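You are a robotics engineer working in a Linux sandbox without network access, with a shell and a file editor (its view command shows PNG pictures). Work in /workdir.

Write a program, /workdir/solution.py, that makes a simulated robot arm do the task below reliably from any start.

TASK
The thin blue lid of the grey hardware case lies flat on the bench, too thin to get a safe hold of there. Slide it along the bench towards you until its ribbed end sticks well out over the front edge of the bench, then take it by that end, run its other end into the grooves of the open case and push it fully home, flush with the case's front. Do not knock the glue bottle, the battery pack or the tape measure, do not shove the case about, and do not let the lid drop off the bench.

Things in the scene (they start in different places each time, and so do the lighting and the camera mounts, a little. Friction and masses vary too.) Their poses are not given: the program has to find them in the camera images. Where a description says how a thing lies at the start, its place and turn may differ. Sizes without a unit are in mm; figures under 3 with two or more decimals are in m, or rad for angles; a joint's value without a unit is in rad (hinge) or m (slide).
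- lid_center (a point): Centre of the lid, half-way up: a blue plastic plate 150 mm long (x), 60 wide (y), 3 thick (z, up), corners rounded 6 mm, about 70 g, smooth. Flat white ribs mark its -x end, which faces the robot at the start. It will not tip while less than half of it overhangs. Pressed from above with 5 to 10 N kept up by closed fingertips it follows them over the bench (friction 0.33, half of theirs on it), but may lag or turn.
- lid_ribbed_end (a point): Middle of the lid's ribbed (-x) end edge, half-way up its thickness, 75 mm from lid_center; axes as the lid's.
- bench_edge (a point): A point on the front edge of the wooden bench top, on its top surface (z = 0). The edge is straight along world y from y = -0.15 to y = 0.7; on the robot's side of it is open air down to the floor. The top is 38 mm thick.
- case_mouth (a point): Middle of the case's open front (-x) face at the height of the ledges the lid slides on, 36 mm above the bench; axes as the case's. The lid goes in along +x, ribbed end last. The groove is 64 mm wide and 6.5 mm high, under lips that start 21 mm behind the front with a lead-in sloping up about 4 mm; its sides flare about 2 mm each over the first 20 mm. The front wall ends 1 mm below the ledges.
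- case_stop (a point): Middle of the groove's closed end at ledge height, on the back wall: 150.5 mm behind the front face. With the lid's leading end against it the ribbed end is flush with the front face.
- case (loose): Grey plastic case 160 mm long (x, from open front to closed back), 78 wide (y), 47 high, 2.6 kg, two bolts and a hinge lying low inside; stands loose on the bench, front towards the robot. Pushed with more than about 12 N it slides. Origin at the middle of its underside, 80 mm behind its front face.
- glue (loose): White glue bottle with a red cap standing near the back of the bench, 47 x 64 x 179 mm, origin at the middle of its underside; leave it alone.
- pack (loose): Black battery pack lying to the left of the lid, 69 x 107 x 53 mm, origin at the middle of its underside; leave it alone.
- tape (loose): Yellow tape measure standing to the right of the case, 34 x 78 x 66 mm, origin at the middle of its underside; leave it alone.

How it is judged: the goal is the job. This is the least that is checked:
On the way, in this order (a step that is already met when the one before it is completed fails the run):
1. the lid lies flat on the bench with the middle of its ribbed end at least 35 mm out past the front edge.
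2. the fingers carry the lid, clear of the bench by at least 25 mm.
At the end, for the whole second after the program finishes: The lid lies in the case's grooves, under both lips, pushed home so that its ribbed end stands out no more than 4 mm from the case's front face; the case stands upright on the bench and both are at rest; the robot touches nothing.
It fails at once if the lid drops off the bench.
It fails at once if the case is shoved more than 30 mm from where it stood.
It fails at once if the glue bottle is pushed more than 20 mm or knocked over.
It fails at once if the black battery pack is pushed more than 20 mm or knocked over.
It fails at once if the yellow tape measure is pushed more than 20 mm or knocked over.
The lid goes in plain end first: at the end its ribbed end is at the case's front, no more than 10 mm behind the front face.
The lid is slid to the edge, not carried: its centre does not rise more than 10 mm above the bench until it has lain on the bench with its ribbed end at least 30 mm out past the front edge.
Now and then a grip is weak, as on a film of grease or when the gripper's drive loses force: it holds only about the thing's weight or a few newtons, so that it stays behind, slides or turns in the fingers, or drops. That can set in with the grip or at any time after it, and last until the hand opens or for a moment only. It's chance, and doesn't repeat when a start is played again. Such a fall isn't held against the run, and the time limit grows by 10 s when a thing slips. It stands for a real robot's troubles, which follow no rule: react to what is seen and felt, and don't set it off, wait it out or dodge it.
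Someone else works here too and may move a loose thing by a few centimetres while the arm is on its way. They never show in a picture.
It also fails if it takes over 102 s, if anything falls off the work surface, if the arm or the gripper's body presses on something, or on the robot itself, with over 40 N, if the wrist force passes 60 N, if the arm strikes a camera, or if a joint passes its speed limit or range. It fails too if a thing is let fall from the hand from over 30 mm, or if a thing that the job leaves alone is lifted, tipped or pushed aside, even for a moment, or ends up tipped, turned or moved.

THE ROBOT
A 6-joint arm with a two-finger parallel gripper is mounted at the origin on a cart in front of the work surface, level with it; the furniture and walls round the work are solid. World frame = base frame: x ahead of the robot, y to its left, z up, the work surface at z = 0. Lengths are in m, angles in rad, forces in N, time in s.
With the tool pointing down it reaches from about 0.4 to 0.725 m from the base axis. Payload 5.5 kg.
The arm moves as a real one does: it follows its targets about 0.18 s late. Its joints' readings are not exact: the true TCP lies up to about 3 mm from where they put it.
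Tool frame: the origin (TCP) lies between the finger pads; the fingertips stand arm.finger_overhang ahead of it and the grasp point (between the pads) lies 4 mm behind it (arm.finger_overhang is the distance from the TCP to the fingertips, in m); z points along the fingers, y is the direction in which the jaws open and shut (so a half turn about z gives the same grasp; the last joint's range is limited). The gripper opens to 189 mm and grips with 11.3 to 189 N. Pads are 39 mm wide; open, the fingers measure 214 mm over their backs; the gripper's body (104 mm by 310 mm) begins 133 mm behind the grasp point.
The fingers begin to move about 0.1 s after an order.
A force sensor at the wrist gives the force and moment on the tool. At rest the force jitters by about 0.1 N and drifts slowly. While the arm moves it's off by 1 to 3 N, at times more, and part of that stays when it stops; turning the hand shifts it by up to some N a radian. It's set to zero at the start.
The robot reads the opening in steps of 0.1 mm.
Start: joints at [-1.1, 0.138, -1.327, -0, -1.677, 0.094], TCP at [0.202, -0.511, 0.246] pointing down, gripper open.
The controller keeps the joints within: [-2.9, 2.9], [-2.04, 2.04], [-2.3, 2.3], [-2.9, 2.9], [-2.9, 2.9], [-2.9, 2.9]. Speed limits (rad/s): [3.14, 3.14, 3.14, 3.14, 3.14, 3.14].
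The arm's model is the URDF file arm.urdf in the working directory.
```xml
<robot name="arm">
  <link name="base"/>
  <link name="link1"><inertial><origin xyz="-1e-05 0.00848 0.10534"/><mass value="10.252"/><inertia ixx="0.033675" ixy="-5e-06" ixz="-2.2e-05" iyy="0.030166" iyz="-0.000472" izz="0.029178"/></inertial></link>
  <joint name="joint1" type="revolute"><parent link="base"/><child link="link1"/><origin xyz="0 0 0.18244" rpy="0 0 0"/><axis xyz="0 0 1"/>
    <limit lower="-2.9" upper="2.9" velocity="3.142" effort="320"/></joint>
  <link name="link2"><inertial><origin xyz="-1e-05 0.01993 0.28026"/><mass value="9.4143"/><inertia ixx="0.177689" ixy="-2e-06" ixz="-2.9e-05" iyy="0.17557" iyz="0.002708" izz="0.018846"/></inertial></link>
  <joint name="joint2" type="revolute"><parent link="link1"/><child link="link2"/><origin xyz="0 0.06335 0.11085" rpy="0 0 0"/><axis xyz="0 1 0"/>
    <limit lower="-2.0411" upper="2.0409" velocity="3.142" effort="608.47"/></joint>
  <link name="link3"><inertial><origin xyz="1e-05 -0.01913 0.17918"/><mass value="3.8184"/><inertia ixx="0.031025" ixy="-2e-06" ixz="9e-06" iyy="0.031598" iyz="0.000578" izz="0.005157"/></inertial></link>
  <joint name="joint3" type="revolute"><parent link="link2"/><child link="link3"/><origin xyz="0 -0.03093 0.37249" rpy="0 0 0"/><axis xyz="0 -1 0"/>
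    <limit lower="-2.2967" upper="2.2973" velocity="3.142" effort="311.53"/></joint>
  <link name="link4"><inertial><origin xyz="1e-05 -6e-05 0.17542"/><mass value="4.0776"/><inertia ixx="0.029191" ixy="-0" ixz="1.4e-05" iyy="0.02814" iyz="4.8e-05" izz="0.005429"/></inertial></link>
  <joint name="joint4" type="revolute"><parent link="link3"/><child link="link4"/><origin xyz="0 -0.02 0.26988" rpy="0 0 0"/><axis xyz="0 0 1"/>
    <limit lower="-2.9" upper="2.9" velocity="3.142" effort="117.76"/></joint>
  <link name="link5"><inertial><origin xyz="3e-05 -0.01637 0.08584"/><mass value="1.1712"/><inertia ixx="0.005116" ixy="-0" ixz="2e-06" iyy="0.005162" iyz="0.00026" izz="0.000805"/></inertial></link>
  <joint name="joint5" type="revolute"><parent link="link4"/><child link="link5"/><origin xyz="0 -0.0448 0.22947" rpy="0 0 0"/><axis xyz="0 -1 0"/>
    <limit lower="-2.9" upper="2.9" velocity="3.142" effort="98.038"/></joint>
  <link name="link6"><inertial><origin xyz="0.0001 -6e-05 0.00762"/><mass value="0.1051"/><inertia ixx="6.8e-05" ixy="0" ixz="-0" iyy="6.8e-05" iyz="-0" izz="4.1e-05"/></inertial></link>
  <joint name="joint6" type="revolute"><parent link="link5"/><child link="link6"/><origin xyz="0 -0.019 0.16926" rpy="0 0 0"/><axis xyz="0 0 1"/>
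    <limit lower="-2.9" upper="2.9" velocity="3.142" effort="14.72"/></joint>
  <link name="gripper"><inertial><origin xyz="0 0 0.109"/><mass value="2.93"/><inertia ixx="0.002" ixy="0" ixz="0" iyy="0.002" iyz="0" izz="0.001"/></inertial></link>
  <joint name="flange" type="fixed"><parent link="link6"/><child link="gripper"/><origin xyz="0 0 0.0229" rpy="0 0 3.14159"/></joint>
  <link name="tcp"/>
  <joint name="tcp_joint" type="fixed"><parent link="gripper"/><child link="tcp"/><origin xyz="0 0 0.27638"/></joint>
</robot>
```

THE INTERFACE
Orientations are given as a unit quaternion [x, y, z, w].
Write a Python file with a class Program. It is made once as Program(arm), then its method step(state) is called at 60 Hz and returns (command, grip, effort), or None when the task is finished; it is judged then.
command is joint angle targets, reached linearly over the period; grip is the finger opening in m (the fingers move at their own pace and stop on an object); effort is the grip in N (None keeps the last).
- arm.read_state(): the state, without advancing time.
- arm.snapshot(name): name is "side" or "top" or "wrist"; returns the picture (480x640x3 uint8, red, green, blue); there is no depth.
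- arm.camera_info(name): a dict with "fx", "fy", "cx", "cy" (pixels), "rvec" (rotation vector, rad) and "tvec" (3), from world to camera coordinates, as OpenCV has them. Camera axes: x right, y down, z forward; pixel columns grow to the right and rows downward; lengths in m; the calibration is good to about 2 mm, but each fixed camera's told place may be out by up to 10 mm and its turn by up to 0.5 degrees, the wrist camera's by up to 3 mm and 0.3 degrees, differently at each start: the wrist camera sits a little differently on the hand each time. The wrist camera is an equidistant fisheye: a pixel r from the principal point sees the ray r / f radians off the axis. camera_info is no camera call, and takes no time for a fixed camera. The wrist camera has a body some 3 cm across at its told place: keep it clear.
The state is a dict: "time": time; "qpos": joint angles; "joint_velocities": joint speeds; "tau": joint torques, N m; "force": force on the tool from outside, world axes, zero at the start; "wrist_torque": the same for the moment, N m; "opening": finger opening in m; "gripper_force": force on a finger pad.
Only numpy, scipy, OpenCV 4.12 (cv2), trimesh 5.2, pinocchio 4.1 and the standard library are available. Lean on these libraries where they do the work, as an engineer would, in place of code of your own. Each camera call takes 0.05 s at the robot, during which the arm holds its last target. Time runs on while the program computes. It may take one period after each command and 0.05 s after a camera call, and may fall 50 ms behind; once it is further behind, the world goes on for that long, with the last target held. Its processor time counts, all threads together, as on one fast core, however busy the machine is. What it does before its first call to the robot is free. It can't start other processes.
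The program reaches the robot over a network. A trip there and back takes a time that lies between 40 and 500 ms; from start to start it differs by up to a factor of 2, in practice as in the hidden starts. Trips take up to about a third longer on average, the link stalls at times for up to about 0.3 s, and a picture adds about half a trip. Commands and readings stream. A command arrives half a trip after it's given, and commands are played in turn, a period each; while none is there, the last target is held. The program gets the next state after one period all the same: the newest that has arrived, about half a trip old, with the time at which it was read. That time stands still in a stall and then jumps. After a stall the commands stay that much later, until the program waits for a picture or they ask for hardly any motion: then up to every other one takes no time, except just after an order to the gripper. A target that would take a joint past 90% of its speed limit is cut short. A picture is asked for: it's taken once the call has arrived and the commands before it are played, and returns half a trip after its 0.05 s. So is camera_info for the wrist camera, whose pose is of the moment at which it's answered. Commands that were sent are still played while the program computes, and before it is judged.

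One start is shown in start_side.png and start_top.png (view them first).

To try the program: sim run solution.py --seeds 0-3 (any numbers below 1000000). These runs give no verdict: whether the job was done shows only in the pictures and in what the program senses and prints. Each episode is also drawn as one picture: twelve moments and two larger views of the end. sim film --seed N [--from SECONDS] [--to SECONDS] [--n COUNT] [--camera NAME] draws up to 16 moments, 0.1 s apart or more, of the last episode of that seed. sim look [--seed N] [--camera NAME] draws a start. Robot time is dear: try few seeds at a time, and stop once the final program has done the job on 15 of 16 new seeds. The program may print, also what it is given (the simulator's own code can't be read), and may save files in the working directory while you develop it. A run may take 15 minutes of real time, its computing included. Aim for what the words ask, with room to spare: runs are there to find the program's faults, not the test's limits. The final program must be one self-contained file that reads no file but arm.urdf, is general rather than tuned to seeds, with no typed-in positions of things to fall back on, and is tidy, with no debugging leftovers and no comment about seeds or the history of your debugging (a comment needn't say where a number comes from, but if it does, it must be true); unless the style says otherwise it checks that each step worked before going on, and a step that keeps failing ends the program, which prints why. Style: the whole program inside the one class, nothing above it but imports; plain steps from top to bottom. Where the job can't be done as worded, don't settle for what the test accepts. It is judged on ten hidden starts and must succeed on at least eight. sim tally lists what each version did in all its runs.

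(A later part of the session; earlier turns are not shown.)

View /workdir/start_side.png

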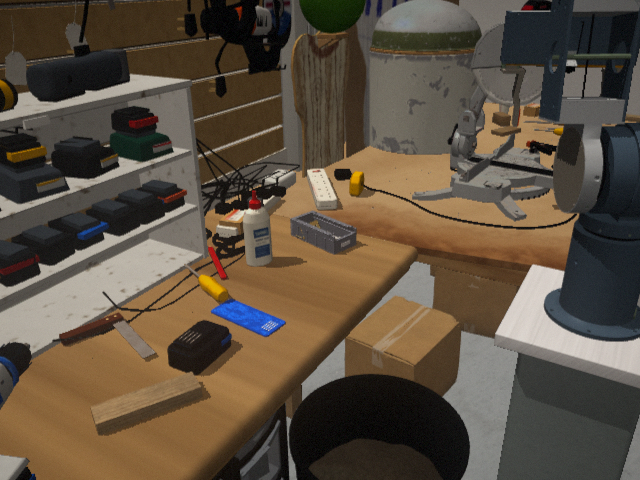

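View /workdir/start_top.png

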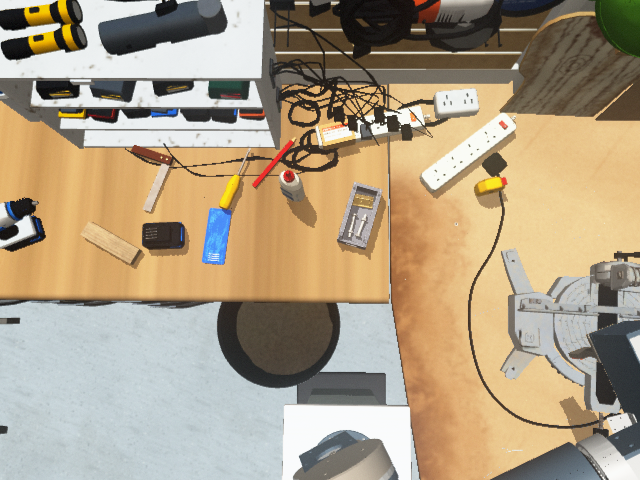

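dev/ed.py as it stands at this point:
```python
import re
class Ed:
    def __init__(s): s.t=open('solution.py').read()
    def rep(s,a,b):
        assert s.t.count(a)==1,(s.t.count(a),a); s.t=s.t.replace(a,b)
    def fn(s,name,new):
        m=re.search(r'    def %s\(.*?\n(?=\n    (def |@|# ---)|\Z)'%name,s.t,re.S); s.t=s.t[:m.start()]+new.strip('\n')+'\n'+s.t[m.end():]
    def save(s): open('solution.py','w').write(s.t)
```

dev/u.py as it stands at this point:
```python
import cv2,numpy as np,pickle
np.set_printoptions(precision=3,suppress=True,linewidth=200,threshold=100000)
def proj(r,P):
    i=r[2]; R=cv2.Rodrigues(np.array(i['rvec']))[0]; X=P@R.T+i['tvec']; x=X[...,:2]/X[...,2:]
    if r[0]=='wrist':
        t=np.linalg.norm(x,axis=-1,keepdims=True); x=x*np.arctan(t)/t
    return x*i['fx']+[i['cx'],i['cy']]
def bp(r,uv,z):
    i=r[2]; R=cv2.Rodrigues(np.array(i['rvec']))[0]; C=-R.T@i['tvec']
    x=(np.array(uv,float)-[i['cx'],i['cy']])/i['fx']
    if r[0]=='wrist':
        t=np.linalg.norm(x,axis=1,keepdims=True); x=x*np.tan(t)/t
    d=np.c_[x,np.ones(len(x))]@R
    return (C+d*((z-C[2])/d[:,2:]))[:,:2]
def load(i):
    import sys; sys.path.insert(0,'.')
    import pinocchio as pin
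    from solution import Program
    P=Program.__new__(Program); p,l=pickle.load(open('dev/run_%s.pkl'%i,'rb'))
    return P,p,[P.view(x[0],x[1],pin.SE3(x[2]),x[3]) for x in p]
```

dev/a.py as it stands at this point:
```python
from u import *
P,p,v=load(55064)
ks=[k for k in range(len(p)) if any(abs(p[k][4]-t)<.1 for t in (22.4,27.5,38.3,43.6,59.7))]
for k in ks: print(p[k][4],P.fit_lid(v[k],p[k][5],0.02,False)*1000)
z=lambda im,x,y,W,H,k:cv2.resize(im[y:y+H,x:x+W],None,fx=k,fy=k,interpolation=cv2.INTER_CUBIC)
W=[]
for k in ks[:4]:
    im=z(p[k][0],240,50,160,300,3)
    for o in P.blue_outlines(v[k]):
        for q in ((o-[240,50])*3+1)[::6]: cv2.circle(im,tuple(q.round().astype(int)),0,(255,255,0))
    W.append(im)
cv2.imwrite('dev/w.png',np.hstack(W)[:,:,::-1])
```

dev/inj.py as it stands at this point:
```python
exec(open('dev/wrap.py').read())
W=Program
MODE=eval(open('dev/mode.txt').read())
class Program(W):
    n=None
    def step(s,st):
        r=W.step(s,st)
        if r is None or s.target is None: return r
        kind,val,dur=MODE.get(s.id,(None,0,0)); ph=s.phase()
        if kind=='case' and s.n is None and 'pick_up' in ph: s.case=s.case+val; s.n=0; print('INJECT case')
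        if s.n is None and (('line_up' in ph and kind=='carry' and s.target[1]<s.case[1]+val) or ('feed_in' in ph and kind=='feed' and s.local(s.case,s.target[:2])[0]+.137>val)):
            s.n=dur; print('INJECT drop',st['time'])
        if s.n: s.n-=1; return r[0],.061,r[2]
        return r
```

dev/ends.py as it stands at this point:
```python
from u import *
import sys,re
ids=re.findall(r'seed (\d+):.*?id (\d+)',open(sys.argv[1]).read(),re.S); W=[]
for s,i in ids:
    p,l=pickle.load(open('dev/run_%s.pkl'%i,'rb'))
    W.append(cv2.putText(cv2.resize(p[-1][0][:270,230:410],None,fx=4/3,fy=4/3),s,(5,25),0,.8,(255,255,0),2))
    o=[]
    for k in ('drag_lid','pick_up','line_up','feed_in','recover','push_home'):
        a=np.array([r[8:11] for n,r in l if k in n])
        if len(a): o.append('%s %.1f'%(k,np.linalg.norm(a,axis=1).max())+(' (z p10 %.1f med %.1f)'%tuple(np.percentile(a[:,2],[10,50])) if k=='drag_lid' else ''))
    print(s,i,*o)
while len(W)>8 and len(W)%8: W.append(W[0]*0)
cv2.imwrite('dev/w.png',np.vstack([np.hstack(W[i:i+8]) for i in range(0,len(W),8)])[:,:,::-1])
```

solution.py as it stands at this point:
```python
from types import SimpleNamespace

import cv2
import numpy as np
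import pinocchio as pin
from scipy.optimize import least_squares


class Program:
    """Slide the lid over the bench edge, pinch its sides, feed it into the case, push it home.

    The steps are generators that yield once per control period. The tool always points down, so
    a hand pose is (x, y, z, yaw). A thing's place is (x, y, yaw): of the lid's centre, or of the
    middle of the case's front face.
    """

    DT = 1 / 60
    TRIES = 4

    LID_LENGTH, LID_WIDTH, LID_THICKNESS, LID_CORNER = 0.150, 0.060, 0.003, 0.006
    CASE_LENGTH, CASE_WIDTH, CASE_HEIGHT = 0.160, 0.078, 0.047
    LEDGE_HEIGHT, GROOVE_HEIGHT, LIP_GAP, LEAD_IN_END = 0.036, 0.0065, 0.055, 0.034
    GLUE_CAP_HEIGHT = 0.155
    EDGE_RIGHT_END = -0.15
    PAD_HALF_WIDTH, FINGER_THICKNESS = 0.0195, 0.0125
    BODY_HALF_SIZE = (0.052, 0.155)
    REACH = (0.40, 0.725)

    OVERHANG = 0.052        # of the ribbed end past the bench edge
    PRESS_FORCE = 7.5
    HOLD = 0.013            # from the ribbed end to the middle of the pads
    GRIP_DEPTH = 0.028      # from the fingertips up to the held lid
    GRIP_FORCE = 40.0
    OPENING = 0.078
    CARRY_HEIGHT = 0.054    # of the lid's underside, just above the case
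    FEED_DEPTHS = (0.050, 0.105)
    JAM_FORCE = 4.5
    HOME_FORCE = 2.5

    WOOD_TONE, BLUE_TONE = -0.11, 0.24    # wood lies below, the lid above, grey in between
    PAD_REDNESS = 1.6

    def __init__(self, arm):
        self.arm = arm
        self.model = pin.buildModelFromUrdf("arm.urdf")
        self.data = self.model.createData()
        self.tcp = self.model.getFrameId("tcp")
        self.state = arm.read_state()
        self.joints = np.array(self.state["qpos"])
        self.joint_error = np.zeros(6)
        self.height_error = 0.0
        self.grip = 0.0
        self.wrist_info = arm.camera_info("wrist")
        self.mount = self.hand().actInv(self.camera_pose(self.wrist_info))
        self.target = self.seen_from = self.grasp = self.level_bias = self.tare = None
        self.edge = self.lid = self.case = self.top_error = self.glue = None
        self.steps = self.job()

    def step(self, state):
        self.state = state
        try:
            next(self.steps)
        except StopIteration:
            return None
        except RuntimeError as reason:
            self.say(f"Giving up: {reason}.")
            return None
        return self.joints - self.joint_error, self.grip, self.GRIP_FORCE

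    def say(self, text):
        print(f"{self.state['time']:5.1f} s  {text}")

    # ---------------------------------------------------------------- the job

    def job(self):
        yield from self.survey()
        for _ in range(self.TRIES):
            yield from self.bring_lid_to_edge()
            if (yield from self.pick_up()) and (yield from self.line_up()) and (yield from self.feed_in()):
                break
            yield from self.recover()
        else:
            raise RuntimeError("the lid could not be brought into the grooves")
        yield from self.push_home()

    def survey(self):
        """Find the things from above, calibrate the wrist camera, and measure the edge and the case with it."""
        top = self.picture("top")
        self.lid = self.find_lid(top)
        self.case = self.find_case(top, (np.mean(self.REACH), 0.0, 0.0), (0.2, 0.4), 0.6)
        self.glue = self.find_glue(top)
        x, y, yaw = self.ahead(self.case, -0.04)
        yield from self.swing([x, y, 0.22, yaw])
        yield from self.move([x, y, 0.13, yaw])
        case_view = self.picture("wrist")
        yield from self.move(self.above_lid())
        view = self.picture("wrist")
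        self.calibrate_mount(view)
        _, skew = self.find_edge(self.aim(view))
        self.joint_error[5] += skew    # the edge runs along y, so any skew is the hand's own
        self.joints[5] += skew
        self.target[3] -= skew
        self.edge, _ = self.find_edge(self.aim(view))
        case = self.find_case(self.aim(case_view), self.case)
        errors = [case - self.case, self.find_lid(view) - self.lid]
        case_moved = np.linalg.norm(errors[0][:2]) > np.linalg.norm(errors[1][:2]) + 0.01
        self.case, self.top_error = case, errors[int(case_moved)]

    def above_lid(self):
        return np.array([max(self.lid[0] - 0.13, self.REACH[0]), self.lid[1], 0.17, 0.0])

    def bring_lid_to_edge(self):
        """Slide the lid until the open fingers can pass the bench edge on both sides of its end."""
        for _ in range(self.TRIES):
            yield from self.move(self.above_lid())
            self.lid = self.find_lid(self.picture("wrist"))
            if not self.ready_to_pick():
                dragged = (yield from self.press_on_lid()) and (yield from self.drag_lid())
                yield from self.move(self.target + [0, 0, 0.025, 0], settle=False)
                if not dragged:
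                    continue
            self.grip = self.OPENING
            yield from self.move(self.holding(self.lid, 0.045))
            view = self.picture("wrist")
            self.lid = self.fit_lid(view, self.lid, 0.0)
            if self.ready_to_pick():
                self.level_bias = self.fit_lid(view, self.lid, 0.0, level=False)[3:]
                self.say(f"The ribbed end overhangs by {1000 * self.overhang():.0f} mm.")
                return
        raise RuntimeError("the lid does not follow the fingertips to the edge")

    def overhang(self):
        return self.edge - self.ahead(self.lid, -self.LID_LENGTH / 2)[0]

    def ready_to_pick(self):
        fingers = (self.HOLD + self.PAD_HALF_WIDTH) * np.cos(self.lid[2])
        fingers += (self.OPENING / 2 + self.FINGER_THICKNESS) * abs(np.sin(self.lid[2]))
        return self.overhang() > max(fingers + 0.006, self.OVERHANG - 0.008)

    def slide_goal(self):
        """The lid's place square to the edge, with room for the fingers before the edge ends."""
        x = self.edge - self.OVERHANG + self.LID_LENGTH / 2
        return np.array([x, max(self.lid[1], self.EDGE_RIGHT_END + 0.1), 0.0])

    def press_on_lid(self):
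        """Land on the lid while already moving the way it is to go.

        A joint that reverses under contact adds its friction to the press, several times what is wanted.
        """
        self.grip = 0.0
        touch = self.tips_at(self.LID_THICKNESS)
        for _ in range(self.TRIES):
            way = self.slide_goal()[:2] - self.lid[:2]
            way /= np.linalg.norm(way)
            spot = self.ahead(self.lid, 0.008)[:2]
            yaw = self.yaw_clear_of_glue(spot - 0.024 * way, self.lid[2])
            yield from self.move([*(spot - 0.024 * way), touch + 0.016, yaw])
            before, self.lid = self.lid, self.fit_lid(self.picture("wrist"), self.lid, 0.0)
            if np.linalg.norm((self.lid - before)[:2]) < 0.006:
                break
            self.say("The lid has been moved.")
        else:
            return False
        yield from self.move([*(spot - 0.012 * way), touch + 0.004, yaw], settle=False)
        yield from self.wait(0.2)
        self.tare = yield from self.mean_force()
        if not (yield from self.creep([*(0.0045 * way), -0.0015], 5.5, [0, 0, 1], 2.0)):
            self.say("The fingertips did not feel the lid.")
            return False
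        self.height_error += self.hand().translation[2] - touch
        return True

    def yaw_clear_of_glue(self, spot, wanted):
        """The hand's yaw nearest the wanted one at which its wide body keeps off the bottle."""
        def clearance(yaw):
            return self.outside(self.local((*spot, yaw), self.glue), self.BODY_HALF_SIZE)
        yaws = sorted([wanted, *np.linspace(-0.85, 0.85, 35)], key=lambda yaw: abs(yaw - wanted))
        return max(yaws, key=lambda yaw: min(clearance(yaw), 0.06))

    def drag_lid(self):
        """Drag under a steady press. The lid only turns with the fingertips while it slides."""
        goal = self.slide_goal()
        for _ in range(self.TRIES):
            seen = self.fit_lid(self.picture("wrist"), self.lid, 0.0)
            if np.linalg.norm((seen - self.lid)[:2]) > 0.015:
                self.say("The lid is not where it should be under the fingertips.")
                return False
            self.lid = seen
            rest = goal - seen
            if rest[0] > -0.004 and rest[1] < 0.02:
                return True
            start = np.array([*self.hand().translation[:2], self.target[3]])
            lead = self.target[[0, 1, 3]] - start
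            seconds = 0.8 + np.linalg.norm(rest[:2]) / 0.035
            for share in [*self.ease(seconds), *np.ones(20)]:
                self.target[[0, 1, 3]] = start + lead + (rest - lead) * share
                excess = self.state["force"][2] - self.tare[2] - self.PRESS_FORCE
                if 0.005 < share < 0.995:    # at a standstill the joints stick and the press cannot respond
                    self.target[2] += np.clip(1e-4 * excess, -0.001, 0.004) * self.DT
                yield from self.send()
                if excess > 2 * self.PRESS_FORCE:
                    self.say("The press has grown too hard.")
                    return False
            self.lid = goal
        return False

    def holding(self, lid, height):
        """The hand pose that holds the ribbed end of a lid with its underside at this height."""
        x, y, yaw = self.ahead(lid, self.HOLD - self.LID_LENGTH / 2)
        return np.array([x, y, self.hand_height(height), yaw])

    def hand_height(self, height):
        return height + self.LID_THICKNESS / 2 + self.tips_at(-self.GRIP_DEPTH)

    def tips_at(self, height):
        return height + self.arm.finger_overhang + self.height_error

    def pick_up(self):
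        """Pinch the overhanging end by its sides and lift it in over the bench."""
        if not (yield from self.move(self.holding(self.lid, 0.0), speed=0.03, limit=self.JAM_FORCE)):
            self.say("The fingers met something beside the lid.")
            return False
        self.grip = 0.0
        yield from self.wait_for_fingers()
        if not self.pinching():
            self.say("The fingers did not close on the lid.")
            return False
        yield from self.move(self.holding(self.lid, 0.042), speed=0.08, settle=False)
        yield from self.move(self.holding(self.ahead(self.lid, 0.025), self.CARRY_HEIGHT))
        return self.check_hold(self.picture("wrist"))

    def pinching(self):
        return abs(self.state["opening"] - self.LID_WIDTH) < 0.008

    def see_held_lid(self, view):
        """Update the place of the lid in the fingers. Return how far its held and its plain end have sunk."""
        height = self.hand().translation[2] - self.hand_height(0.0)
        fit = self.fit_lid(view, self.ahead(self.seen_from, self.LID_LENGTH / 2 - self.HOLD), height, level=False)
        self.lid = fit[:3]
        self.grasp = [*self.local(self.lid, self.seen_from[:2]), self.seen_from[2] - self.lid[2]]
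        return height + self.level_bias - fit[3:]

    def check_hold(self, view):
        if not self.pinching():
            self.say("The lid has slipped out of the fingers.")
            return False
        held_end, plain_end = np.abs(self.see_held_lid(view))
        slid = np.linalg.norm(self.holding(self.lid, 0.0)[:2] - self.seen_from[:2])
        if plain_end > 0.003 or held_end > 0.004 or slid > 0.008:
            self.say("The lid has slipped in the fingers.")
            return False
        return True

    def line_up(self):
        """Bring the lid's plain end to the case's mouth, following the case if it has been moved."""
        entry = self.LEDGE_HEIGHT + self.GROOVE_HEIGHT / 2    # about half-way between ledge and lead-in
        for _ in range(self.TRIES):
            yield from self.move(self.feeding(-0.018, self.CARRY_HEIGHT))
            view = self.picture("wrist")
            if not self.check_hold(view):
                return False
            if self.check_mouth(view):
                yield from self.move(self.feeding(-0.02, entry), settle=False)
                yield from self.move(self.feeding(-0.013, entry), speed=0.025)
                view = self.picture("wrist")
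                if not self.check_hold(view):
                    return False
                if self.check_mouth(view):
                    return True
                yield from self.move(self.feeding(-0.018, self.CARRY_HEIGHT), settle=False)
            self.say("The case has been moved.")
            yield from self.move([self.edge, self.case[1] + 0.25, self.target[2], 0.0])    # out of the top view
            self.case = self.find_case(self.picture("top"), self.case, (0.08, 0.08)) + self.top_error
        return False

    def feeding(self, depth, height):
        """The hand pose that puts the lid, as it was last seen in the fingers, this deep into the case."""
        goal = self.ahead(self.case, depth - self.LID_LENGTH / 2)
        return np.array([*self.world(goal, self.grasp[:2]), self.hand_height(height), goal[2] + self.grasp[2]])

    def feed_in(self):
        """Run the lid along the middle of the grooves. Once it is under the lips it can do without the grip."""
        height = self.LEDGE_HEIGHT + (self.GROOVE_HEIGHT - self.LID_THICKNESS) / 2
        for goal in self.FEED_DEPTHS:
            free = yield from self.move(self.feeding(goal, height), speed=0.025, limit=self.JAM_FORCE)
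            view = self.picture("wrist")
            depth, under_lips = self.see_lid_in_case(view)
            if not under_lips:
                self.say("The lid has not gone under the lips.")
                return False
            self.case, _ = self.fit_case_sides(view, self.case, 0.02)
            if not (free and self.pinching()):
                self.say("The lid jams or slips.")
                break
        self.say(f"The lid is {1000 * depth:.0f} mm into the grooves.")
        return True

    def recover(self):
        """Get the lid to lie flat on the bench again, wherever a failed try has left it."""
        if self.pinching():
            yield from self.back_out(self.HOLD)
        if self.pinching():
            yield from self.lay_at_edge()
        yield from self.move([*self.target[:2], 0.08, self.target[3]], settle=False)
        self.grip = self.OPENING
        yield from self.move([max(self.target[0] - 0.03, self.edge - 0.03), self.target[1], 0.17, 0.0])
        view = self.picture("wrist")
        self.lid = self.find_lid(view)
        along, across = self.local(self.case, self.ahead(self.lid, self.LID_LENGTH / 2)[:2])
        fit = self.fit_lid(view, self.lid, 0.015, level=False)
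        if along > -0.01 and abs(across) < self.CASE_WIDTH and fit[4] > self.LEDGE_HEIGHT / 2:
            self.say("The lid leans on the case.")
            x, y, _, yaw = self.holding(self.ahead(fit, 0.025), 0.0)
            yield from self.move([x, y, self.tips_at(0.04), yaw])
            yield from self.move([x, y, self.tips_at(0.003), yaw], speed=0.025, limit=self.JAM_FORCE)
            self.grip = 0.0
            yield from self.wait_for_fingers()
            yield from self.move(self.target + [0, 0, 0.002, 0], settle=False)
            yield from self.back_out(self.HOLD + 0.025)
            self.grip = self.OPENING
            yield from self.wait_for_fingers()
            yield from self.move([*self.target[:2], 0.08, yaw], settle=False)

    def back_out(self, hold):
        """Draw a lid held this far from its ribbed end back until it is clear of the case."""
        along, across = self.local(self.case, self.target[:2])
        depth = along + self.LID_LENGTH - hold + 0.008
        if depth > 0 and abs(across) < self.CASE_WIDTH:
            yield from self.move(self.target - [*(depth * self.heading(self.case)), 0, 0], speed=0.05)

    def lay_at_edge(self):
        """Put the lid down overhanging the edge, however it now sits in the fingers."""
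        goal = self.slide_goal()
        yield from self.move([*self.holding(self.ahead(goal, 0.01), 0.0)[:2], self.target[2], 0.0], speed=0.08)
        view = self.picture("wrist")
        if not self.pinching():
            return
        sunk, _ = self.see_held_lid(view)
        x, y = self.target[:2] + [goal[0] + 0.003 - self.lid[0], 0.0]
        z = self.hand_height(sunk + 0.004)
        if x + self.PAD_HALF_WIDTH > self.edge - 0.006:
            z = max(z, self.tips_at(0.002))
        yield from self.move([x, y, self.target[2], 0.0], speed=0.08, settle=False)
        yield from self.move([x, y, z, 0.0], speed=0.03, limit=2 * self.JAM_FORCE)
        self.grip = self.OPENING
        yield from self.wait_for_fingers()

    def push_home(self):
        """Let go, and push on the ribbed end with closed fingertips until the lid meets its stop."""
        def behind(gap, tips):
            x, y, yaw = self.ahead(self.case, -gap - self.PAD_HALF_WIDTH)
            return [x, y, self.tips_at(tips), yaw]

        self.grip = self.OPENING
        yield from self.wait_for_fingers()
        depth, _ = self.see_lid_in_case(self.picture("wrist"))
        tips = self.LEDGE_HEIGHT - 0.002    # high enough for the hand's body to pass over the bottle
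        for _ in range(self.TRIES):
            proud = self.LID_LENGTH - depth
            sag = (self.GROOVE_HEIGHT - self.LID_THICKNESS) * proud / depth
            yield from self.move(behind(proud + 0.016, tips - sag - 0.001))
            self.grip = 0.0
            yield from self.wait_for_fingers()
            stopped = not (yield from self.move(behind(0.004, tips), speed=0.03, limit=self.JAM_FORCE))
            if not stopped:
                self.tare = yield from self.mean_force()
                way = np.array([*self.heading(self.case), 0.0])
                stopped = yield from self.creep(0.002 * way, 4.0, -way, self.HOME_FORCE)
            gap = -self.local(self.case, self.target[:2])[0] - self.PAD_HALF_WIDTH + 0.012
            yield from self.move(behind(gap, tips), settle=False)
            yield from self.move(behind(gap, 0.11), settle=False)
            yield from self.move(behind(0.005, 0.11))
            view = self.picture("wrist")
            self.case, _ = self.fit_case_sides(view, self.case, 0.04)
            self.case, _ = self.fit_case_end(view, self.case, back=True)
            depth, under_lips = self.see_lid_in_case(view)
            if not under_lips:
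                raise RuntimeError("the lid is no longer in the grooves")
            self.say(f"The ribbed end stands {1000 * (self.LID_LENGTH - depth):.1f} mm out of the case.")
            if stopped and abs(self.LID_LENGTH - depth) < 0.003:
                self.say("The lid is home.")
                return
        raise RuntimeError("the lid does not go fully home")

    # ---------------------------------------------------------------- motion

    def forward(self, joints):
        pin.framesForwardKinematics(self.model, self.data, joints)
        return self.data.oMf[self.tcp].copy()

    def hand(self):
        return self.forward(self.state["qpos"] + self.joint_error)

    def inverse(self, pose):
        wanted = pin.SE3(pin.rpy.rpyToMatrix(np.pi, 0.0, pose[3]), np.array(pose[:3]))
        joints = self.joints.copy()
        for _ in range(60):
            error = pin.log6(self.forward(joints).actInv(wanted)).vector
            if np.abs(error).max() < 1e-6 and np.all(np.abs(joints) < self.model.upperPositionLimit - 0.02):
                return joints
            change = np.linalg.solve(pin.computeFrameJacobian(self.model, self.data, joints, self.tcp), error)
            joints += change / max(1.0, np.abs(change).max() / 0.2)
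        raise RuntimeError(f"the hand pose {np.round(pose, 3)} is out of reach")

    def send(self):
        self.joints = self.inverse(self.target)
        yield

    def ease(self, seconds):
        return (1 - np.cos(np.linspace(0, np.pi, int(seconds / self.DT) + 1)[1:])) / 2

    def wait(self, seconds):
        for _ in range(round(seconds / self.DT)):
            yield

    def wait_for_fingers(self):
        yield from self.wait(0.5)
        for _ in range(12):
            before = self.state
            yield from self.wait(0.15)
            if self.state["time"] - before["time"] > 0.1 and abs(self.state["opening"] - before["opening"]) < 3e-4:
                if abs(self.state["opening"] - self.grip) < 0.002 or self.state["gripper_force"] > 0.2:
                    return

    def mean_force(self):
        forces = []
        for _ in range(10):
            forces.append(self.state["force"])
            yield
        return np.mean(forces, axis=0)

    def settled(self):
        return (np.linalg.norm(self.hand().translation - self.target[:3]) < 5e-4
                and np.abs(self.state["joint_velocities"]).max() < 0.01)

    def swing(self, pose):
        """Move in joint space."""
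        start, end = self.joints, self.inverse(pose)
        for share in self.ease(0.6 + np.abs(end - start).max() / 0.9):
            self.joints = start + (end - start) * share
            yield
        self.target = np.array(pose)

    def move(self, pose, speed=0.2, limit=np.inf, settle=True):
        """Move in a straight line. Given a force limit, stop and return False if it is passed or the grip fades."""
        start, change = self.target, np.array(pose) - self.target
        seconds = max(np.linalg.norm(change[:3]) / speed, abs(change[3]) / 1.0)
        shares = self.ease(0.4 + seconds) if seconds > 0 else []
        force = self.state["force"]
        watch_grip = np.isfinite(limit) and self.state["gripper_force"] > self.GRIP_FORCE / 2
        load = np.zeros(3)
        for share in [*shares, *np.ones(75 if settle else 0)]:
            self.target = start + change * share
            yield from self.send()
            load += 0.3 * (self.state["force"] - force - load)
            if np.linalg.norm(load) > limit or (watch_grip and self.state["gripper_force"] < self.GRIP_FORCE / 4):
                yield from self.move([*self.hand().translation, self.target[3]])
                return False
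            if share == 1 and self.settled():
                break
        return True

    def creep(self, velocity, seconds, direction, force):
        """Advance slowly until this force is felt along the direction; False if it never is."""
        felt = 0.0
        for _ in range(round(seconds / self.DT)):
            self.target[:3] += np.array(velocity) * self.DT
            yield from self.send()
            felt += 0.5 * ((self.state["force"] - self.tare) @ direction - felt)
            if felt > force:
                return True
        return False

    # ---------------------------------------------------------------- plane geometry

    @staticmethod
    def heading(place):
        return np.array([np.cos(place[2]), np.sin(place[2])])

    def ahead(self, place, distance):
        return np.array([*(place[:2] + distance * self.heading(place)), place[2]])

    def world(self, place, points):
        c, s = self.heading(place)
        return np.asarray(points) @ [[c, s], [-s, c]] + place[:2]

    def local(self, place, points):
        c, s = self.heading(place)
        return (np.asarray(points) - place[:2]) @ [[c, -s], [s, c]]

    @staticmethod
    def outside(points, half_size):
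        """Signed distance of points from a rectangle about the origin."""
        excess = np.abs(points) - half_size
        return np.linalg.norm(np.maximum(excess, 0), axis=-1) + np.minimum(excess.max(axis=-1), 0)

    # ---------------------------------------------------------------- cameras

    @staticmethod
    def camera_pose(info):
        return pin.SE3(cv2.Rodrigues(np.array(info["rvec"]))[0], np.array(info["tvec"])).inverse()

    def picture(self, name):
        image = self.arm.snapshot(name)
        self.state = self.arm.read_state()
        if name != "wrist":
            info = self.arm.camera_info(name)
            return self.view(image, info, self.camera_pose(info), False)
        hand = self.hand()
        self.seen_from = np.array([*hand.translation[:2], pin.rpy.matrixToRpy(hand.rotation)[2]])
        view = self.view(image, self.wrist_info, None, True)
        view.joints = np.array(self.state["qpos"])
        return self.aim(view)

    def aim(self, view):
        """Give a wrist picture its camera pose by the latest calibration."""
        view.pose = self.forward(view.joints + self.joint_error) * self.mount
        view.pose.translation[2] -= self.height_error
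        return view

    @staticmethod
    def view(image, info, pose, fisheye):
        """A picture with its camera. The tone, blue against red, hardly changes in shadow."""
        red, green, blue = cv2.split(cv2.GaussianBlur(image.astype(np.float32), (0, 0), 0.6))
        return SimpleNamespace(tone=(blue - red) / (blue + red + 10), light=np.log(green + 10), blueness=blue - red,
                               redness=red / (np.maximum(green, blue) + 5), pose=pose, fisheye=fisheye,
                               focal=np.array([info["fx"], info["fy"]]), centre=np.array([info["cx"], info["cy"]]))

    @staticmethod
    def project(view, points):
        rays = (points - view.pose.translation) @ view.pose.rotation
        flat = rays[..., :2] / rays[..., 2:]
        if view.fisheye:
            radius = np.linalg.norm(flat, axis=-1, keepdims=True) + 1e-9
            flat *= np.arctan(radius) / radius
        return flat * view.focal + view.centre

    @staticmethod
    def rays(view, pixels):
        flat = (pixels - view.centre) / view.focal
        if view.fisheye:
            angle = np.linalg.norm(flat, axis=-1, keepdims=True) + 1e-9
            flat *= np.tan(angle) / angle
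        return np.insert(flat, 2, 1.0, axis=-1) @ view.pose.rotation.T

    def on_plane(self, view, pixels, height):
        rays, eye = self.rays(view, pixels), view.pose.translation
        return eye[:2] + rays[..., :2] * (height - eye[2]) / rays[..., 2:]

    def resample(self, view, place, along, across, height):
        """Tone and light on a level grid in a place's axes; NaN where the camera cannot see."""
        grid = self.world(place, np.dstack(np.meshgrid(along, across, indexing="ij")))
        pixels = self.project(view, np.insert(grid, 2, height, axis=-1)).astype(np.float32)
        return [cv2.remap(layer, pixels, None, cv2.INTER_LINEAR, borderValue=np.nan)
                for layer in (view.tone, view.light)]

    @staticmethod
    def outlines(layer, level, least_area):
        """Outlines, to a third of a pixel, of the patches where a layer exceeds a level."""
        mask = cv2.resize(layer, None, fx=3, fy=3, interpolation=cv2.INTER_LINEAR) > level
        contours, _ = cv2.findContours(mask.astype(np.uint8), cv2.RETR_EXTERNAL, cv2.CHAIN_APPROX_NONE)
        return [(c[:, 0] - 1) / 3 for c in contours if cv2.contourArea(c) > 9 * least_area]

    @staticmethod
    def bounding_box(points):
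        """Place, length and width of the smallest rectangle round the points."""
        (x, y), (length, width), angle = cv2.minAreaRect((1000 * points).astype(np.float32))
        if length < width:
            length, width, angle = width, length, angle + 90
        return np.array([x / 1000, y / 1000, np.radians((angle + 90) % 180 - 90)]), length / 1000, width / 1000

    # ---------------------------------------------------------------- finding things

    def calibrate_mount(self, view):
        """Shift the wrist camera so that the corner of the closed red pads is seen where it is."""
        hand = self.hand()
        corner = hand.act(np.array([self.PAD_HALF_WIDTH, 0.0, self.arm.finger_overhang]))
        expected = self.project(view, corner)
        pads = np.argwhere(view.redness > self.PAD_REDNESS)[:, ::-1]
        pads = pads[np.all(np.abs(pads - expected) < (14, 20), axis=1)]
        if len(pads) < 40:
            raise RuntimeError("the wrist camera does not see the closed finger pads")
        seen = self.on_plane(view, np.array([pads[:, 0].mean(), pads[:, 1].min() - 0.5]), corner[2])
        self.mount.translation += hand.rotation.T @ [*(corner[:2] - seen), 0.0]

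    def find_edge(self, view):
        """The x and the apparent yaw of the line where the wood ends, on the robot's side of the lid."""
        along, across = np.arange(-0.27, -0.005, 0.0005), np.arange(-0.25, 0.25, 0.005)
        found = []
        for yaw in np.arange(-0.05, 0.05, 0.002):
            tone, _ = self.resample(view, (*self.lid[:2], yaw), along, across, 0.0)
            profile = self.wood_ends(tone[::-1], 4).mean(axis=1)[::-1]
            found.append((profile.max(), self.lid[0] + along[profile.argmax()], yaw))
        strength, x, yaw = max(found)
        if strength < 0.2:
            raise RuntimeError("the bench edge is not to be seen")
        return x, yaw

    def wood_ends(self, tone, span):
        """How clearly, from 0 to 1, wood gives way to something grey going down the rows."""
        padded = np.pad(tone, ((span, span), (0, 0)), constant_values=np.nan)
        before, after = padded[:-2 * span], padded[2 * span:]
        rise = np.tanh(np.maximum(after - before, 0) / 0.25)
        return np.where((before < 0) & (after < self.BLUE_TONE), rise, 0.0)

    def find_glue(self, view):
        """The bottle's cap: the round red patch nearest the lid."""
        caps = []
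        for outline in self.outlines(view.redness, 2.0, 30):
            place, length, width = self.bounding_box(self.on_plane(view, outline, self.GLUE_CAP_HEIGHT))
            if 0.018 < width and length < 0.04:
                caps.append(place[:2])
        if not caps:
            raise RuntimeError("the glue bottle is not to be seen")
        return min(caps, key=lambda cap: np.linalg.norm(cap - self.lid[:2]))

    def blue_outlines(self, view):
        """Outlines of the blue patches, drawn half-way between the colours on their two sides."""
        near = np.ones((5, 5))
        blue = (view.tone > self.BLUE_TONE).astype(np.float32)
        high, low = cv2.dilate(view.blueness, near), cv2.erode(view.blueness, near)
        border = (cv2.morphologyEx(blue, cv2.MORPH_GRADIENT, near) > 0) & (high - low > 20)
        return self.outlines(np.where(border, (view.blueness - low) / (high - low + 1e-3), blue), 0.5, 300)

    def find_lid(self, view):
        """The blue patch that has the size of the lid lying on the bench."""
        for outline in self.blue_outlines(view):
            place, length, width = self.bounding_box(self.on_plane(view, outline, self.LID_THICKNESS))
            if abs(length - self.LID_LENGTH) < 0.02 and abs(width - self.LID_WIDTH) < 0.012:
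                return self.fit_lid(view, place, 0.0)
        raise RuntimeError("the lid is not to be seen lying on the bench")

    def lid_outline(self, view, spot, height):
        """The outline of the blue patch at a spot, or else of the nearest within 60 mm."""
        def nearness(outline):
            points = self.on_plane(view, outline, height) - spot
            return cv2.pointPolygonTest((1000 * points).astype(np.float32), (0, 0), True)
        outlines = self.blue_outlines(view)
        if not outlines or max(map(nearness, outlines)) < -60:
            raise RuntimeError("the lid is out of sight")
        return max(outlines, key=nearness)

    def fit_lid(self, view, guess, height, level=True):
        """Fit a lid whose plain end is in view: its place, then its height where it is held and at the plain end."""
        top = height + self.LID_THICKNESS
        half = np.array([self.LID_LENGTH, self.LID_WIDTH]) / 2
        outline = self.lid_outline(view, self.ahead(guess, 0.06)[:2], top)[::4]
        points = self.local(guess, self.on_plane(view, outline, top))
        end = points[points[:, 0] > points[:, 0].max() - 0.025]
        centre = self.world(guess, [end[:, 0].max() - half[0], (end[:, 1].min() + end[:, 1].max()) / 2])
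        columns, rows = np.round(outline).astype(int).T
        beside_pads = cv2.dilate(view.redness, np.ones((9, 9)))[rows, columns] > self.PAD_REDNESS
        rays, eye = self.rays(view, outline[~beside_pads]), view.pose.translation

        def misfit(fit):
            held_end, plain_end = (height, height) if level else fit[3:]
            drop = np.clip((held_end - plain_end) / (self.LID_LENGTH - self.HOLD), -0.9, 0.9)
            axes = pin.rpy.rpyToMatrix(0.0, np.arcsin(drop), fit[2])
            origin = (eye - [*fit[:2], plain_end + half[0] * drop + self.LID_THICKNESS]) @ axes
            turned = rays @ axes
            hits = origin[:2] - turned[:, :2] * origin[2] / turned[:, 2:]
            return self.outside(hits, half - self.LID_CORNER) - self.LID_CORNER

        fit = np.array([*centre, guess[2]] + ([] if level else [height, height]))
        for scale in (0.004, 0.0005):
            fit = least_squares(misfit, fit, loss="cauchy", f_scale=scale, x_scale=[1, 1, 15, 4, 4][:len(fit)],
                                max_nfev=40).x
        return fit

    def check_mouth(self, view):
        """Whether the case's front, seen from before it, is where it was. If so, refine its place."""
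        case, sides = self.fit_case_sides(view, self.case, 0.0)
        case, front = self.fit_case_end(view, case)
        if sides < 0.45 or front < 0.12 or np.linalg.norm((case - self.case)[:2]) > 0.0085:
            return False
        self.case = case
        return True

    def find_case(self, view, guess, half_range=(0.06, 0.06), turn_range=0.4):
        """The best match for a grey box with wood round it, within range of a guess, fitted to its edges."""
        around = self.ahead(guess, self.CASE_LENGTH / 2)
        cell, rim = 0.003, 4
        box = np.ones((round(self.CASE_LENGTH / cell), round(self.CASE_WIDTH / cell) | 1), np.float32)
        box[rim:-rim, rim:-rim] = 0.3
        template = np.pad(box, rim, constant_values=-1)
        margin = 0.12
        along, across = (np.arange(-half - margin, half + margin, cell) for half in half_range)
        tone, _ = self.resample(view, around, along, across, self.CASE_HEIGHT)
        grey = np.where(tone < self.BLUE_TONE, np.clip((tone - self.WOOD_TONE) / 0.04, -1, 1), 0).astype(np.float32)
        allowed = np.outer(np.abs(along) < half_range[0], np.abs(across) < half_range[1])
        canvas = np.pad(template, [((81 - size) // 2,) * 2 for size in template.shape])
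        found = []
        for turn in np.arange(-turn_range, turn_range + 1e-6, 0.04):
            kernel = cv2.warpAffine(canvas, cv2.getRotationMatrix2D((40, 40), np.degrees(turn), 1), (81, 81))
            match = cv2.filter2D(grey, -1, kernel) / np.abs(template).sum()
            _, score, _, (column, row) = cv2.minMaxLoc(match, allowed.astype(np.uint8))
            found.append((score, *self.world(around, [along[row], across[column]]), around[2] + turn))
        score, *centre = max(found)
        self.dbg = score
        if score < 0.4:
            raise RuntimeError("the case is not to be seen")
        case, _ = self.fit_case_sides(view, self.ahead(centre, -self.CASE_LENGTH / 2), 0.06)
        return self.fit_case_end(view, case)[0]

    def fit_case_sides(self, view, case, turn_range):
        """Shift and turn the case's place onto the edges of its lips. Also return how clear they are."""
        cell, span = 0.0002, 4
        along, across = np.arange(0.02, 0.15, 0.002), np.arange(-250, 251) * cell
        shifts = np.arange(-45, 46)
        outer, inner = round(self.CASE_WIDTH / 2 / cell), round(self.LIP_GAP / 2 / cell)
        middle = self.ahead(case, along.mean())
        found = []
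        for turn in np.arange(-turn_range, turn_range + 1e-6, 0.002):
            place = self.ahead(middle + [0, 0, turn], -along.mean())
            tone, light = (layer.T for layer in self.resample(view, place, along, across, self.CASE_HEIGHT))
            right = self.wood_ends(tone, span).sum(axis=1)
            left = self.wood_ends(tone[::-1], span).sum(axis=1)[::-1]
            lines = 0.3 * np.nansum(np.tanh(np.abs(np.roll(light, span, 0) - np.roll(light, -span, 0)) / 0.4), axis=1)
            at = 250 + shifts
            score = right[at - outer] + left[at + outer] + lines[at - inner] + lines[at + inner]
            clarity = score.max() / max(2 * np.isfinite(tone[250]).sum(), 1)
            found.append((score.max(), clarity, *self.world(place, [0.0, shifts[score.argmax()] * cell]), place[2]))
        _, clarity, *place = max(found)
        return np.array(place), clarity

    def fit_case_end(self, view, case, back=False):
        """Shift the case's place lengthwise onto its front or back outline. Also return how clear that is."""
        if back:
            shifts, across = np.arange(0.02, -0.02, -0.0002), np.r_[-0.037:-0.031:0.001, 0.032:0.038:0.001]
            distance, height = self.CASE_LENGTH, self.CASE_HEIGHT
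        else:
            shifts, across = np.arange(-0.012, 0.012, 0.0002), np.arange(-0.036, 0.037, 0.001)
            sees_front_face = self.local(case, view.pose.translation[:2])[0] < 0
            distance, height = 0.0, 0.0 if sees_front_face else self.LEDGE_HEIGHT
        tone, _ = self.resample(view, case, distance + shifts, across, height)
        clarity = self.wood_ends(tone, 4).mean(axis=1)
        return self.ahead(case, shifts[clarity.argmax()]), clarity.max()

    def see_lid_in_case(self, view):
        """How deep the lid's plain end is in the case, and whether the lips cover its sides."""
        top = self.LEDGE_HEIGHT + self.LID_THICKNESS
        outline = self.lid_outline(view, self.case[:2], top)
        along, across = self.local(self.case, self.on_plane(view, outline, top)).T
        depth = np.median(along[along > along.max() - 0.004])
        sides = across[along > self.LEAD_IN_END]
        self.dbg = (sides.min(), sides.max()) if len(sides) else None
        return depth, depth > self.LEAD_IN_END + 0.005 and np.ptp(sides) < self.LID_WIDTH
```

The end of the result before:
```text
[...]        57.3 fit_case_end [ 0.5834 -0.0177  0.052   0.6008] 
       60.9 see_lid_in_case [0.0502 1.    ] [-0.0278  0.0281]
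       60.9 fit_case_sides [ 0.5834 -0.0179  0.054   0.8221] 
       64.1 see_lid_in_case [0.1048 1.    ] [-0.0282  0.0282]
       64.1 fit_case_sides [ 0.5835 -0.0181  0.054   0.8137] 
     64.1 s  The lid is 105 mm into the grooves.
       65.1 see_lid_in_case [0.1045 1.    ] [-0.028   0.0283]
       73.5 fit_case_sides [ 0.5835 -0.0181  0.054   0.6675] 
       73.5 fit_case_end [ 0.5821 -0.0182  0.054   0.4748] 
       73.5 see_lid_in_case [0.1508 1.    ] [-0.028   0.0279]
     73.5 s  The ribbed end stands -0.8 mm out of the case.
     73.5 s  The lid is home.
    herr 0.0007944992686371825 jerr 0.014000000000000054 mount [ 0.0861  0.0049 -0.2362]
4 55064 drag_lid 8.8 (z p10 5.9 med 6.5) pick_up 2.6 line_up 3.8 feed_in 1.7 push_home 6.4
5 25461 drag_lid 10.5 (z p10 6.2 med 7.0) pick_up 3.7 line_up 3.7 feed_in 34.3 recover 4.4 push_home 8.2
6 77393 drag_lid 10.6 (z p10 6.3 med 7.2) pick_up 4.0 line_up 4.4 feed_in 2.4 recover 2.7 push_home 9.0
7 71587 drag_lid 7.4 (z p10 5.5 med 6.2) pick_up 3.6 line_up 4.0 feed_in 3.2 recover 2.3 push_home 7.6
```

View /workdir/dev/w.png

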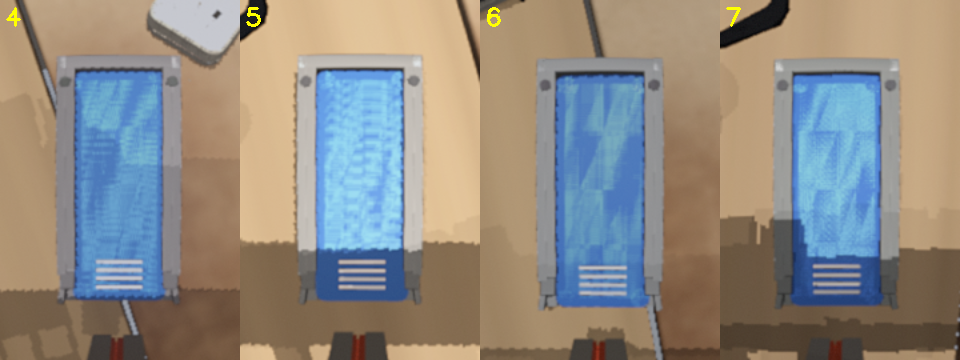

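```bash
cd /workdir; cat > dev/e7.py <<'E'
from ed import Ed
e=Ed()
e.rep("    OPENING = 0.078\n","    OPENING, PINCH = 0.078, 0.052\n")
e.rep('''        self.grip = 0.0
        yield from self.wait_for_fingers()
        if not self.pinching():''','''        self.grip = self.PINCH
        yield from self.wait_for_fingers()
        if not self.pinching():''')
e.rep('return abs(self.state["opening"] - self.LID_WIDTH) < 0.008','return self.grip == self.PINCH and abs(self.state["opening"] - self.LID_WIDTH) < 0.005')
e.rep('''    def send(self):
''','''    def send(self):
        if self.grip == self.PINCH and not self.pinching():    # emptied fingers would ride up on the fallen lid
            self.grip = self.OPENING
''')
e.rep("self.holding(self.lid, 0.042), speed","self.holding(self.lid, self.CARRY_HEIGHT), speed")
e.fn('slide_goal','''
    def slide_goal(self):
        """The lid's place square to the edge: far enough off to turn on the way, with room for lid and fingers."""
        x, y = self.edge - self.OVERHANG + self.LID_LENGTH / 2, self.lid[1]
        detour = np.sqrt(max((0.2 * self.lid[2]) ** 2 - (self.lid[0] - x) ** 2, 0.0))
        y += detour if y < self.case[1] + 0.18 else -detour
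        if self.case[0] < x + self.LID_LENGTH / 2 + 0.035:
            y = max(y, self.case[1] + 0.1)
        return np.array([x, max(y, self.EDGE_RIGHT_END + 0.1), 0.0])
''')
e.rep("rest[0] > -0.004 and rest[1] < 0.02","rest[0] > -0.004 and abs(rest[1]) < 0.015")
e.rep("errors[int(case_moved)]\n","errors[int(case_moved)]\n        self.glue += self.top_error[:2]\n")
e.rep('''        for outline in self.outlines(view.redness, 2.0, 30):''','''        thick = cv2.morphologyEx(view.redness, cv2.MORPH_OPEN, cv2.getStructuringElement(cv2.MORPH_ELLIPSE, (7, 7)))
        for outline in self.outlines(thick, 2.0, 25):''')
e.rep("if 0.018 < width and length < 0.04:","if 0.018 < width and length < 0.05:")
e.save()
E
python3 dev/e7.py; cat > dev/a.py <<'E'
from u import *
import glob,sys,time; sys.path.insert(0,'.')
from solution import Program
P=Program.__new__(Program)
for f in sorted(glob.glob('dev/start_*.pkl')):
    d=pickle.load(open(f,'rb')); im,i=d['top']; v=P.view(im,i,P.camera_pose(i),False)
    P.lid=P.find_lid(v)
    th=cv2.morphologyEx(v.redness, cv2.MORPH_OPEN, cv2.getStructuringElement(cv2.MORPH_ELLIPSE, (7, 7)))
    t,_=P.resample(v,P.lid,np.arange(-.04,.07,.002),np.arange(-.025,.025,.002),.003)
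    print(f,P.find_glue(v),np.percentile(t,[1,50]),[np.r_[b[0][:2],b[1:]].round(3).tolist() for b in (P.bounding_box(P.on_plane(v,o,.155)) for o in P.outlines(th,2,25))])
E
python3 dev/a.py
echo "{70392:('carry',.04,20),25461:('feed',.015,20)}" > dev/mode.txt
sim run dev/inj.py --seeds 3,5 > dev/o.txt; grep -v  -e find_glue -e drawn -e printed -e fit_case -e see_ dev/o.txt | awk '!($1+0>0 && $1+0<20)'; python3 dev/ends.py dev/o.txt
```

```text
dev/start_16449.pkl [0.728 0.081] [0.411 0.465] [[0.728, 0.081, 0.024, 0.023], [1.13, -0.206, 0.064, 0.038], [1.169, -0.186, 0.075, 0.035]]
dev/start_1713.pkl [0.747 0.147] [0.417 0.488] [[0.747, 0.147, 0.027, 0.024], [1.142, -0.203, 0.052, 0.045]]
dev/start_19744.pkl [0.734 0.108] [0.401 0.5  ] [[0.734, 0.108, 0.028, 0.026], [0.762, 0.496, 0.066, 0.017], [1.134, -0.227, 0.06, 0.039], [1.176, -0.209, 0.08, 0.04]]
dev/start_19824.pkl [0.716 0.103] [0.508 0.598] [[0.716, 0.103, 0.029, 0.025], [1.132, -0.227, 0.059, 0.037], [1.176, -0.211, 0.084, 0.043]]
dev/start_38020.pkl [0.762 0.095] [0.318 0.411] [[0.762, 0.095, 0.03, 0.025], [0.773, 0.503, 0.064, 0.016], [1.145, -0.21, 0.064, 0.04], [1.187, -0.191, 0.079, 0.039]]
dev/start_44930.pkl [0.694 0.08 ] [0.47  0.505] [[0.694, 0.08, 0.025, 0.024], [1.118, -0.21, 0.06, 0.037], [1.161, -0.193, 0.088, 0.044]]
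dev/start_61918.pkl [0.709 0.106] [0.472 0.56 ] [[0.709, 0.106, 0.026, 0.026], [0.761, 0.497, 0.068, 0.016], [1.122, -0.216, 0.06, 0.038], [1.168, -0.197, 0.088, 0.05]]
dev/start_67270.pkl [0.726 0.104] [0.484 0.583] [[0.726, 0.104, 0.029, 0.024], [1.13, -0.222, 0.058, 0.037], [1.158, -0.194, 0.024, 0.012]]
dev/start_68004.pkl [0.721 0.157] [0.297 0.439] [[0.721, 0.157, 0.029, 0.024], [1.138, -0.213, 0.061, 0.037], [1.173, -0.19, 0.057, 0.028]]
dev/start_73386.pkl [0.731 0.068] [0.615 0.664] [[0.731, 0.068, 0.026, 0.026], [1.12, -0.2, 0.059, 0.041]]
dev/start_83408.pkl [0.743 0.062] [0.338 0.479] [[0.743, 0.062, 0.026, 0.026], [1.124, -0.219, 0.06, 0.037], [1.161, -0.197, 0.068, 0.032]]
dev/start_85771.pkl [0.715 0.132] [0.466 0.551] [[0.715, 0.132, 0.027, 0.026], [0.764, 0.518, 0.024, 0.014], [1.108, -0.215, 0.06, 0.037], [1.155, -0.196, 0.09, 0.054]]
dev/start_93274.pkl [0.683 0.156] [0.473 0.532] [[0.683, 0.156, 0.027, 0.025], [1.123, -0.208, 0.061, 0.038], [1.174, -0.186, 0.094, 0.059]]
dev/start_95356.pkl [0.725 0.089] [0.632 0.683] [[0.725, 0.089, 0.027, 0.026], [1.13, -0.212, 0.058, 0.042], [1.17, -0.197, 0.089, 0.052]]
seed 3: ran (102.5 s, 1.52 s of it while the program computed)
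  peaks (forces smoothed over 0.04 s; joint_speed as a share of its limit): {'wrist_N': 37.16, 'joint_speed': 0.3}; upsets: ['lid was moved 25 mm at 5.4 s']
    id 70392
       20.7 fit_lid [0.4352 0.3508 0.0021] 
       20.7 fit_lid [ 0.435   0.3508  0.0023 -0.0007  0.0011] 
     20.7 s  The ribbed end overhangs by 51 mm.
     26.0 s  The lid has slipped out of the fingers.
       28.3 fit_lid [ 0.4487  0.3559 -0.0597] 
       28.3 fit_lid [ 0.4484  0.3559 -0.0595 -0.002   0.0015] 
       29.6 fit_lid [ 0.4486  0.3558 -0.0591] 
       29.6 yaw_clear_of_glue [-0.0591] 
       31.9 fit_lid [ 0.4486  0.3558 -0.0576] 
       36.2 fit_lid [ 0.4475  0.3561 -0.0593] 
       38.0 fit_lid [ 0.4347  0.3559 -0.0027] 
       40.2 fit_lid [ 0.4348  0.3557 -0.0024] 
       40.2 fit_lid [ 0.4344  0.3557 -0.0022 -0.002   0.0019] 
     40.2 s  The ribbed end overhangs by 52 mm.
       45.5 fit_lid [0.46   0.3554 0.002  0.054  0.054 ] 
    INJECT drop 47.5917
     48.7 s  The lid has slipped out of the fingers.
       51.1 fit_lid [ 0.4371 -0.0329 -0.2317] 
       51.1 fit_lid [ 0.4371 -0.0329 -0.2318 -0.0006 -0.0001] 
       52.5 fit_lid [ 0.4372 -0.0329 -0.2323] 
       52.5 yaw_clear_of_glue [-0.2323] 
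       54.5 fit_lid [ 0.4374 -0.0334 -0.2292] 
       59.1 fit_lid [ 0.4378 -0.0318 -0.2326] 
     59.9 s  The press has grown too hard.
       62.5 fit_lid [ 0.438  -0.0176 -0.1914] 
       62.5 yaw_clear_of_glue [-0.1914] 
       64.6 fit_lid [ 0.4382 -0.018  -0.1913] 
       69.3 fit_lid [ 0.4389 -0.0158 -0.1911] 
     70.2 s  The press has grown too hard.
       72.7 fit_lid [ 0.4383 -0.0009 -0.1457] 
       74.9 fit_lid [ 0.4388 -0.0017 -0.1468] 
       74.9 fit_lid [ 0.4388 -0.0017 -0.1468  0.0001  0.0001] 
     74.9 s  The ribbed end overhangs by 47 mm.
       80.2 fit_lid [ 0.4637 -0.0057 -0.1421  0.0546  0.0537] 
       81.7 fit_lid [ 0.4394 -0.0385 -0.2181  0.0545  0.0537] 
       83.8 fit_lid [ 0.445  -0.0397 -0.218   0.0397  0.0387] 
     90.9 s  The lid is 105 mm into the grooves.
    100.9 s  The ribbed end stands -0.2 mm out of the case.
    100.9 s  The lid is home.
    herr 0.00045176137242304223 jerr 0.014000000000000054 mount [ 0.0854  0.0042 -0.2362]
seed 5: ran (103.1 s, 1.21 s of it while the program computed)
  peaks (forces smoothed over 0.04 s; joint_speed as a share of its limit): {'wrist_N': 16.29, 'joint_speed': 0.31}
    id 25461
       20.4 fit_lid [0.4379 0.2345 0.002 ] 
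       22.8 fit_lid [0.438  0.2353 0.0039] 
       22.8 fit_lid [ 0.4382  0.2353  0.0044 -0.0012 -0.0023] 
     22.8 s  The ribbed end overhangs by 51 mm.
       28.4 fit_lid [0.463  0.2353 0.0073 0.0524 0.0522] 
       30.7 fit_lid [ 0.4786  0.0316 -0.2298  0.0523  0.0519] 
       32.7 fit_lid [ 0.4838  0.03   -0.2307  0.0376  0.0368] 
    INJECT drop 34.0583
     36.2 s  The lid has not gone under the lips.
       38.7 fit_lid [ 0.5184  0.0224 -0.265 ] 
       38.7 fit_lid [ 0.5134  0.0252 -0.2375 -0.      0.0369] 
     38.7 s  The lid leans on the case.
       48.0 fit_lid [ 0.4903  0.0303 -0.2396] 
       48.0 yaw_clear_of_glue [-0.2396] 
       50.1 fit_lid [ 0.4908  0.0307 -0.2438] 
       54.8 fit_lid [ 0.4896  0.0304 -0.2398] 
       57.7 fit_lid [ 0.4382  0.0294 -0.0063] 
       59.8 fit_lid [ 0.4378  0.0292 -0.0051] 
       59.8 fit_lid [ 0.4379  0.0292 -0.0053 -0.0014 -0.0027] 
     59.8 s  The ribbed end overhangs by 51 mm.
       65.1 fit_lid [ 0.4627  0.0286 -0.005   0.0521  0.039 ] 
     65.1 s  The lid has slipped in the fingers.
       66.5 fit_lid [ 0.4471  0.0282 -0.0002  0.0517  0.0392] 
       72.6 fit_lid [ 0.4396  0.028  -0.0038] 
       72.6 fit_lid [ 0.44    0.028  -0.003   0.0001 -0.0051] 
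       73.9 fit_lid [ 0.44    0.0276 -0.0022] 
       76.0 fit_lid [ 0.4399  0.0282 -0.0005] 
       76.0 fit_lid [ 0.4403  0.0283 -0.0001 -0.0013 -0.0035] 
     76.0 s  The ribbed end overhangs by 49 mm.
       81.3 fit_lid [0.4651 0.0283 0.0027 0.0525 0.0516] 
       82.8 fit_lid [ 0.4789  0.0315 -0.2298  0.0527  0.0517] 
       84.9 fit_lid [ 0.484   0.0302 -0.2307  0.0379  0.0368] 
     91.8 s  The lid is 105 mm into the grooves.
    101.5 s  The ribbed end stands -1.3 mm out of the case.
    101.5 s  The lid is home.
    herr 0.0005331272411448033 jerr 0.012000000000000052 mount [ 0.0833  0.0031 -0.2362]
3 70392 drag_lid 26.9 (z p10 5.6 med 6.9) pick_up 4.4 line_up 3.3 feed_in 2.5 recover 4.3 push_home 8.2
5 25461 drag_lid 10.7 (z p10 6.0 med 6.7) pick_up 3.2 line_up 3.2 feed_in 18.1 recover 4.1 push_home 9.1
```

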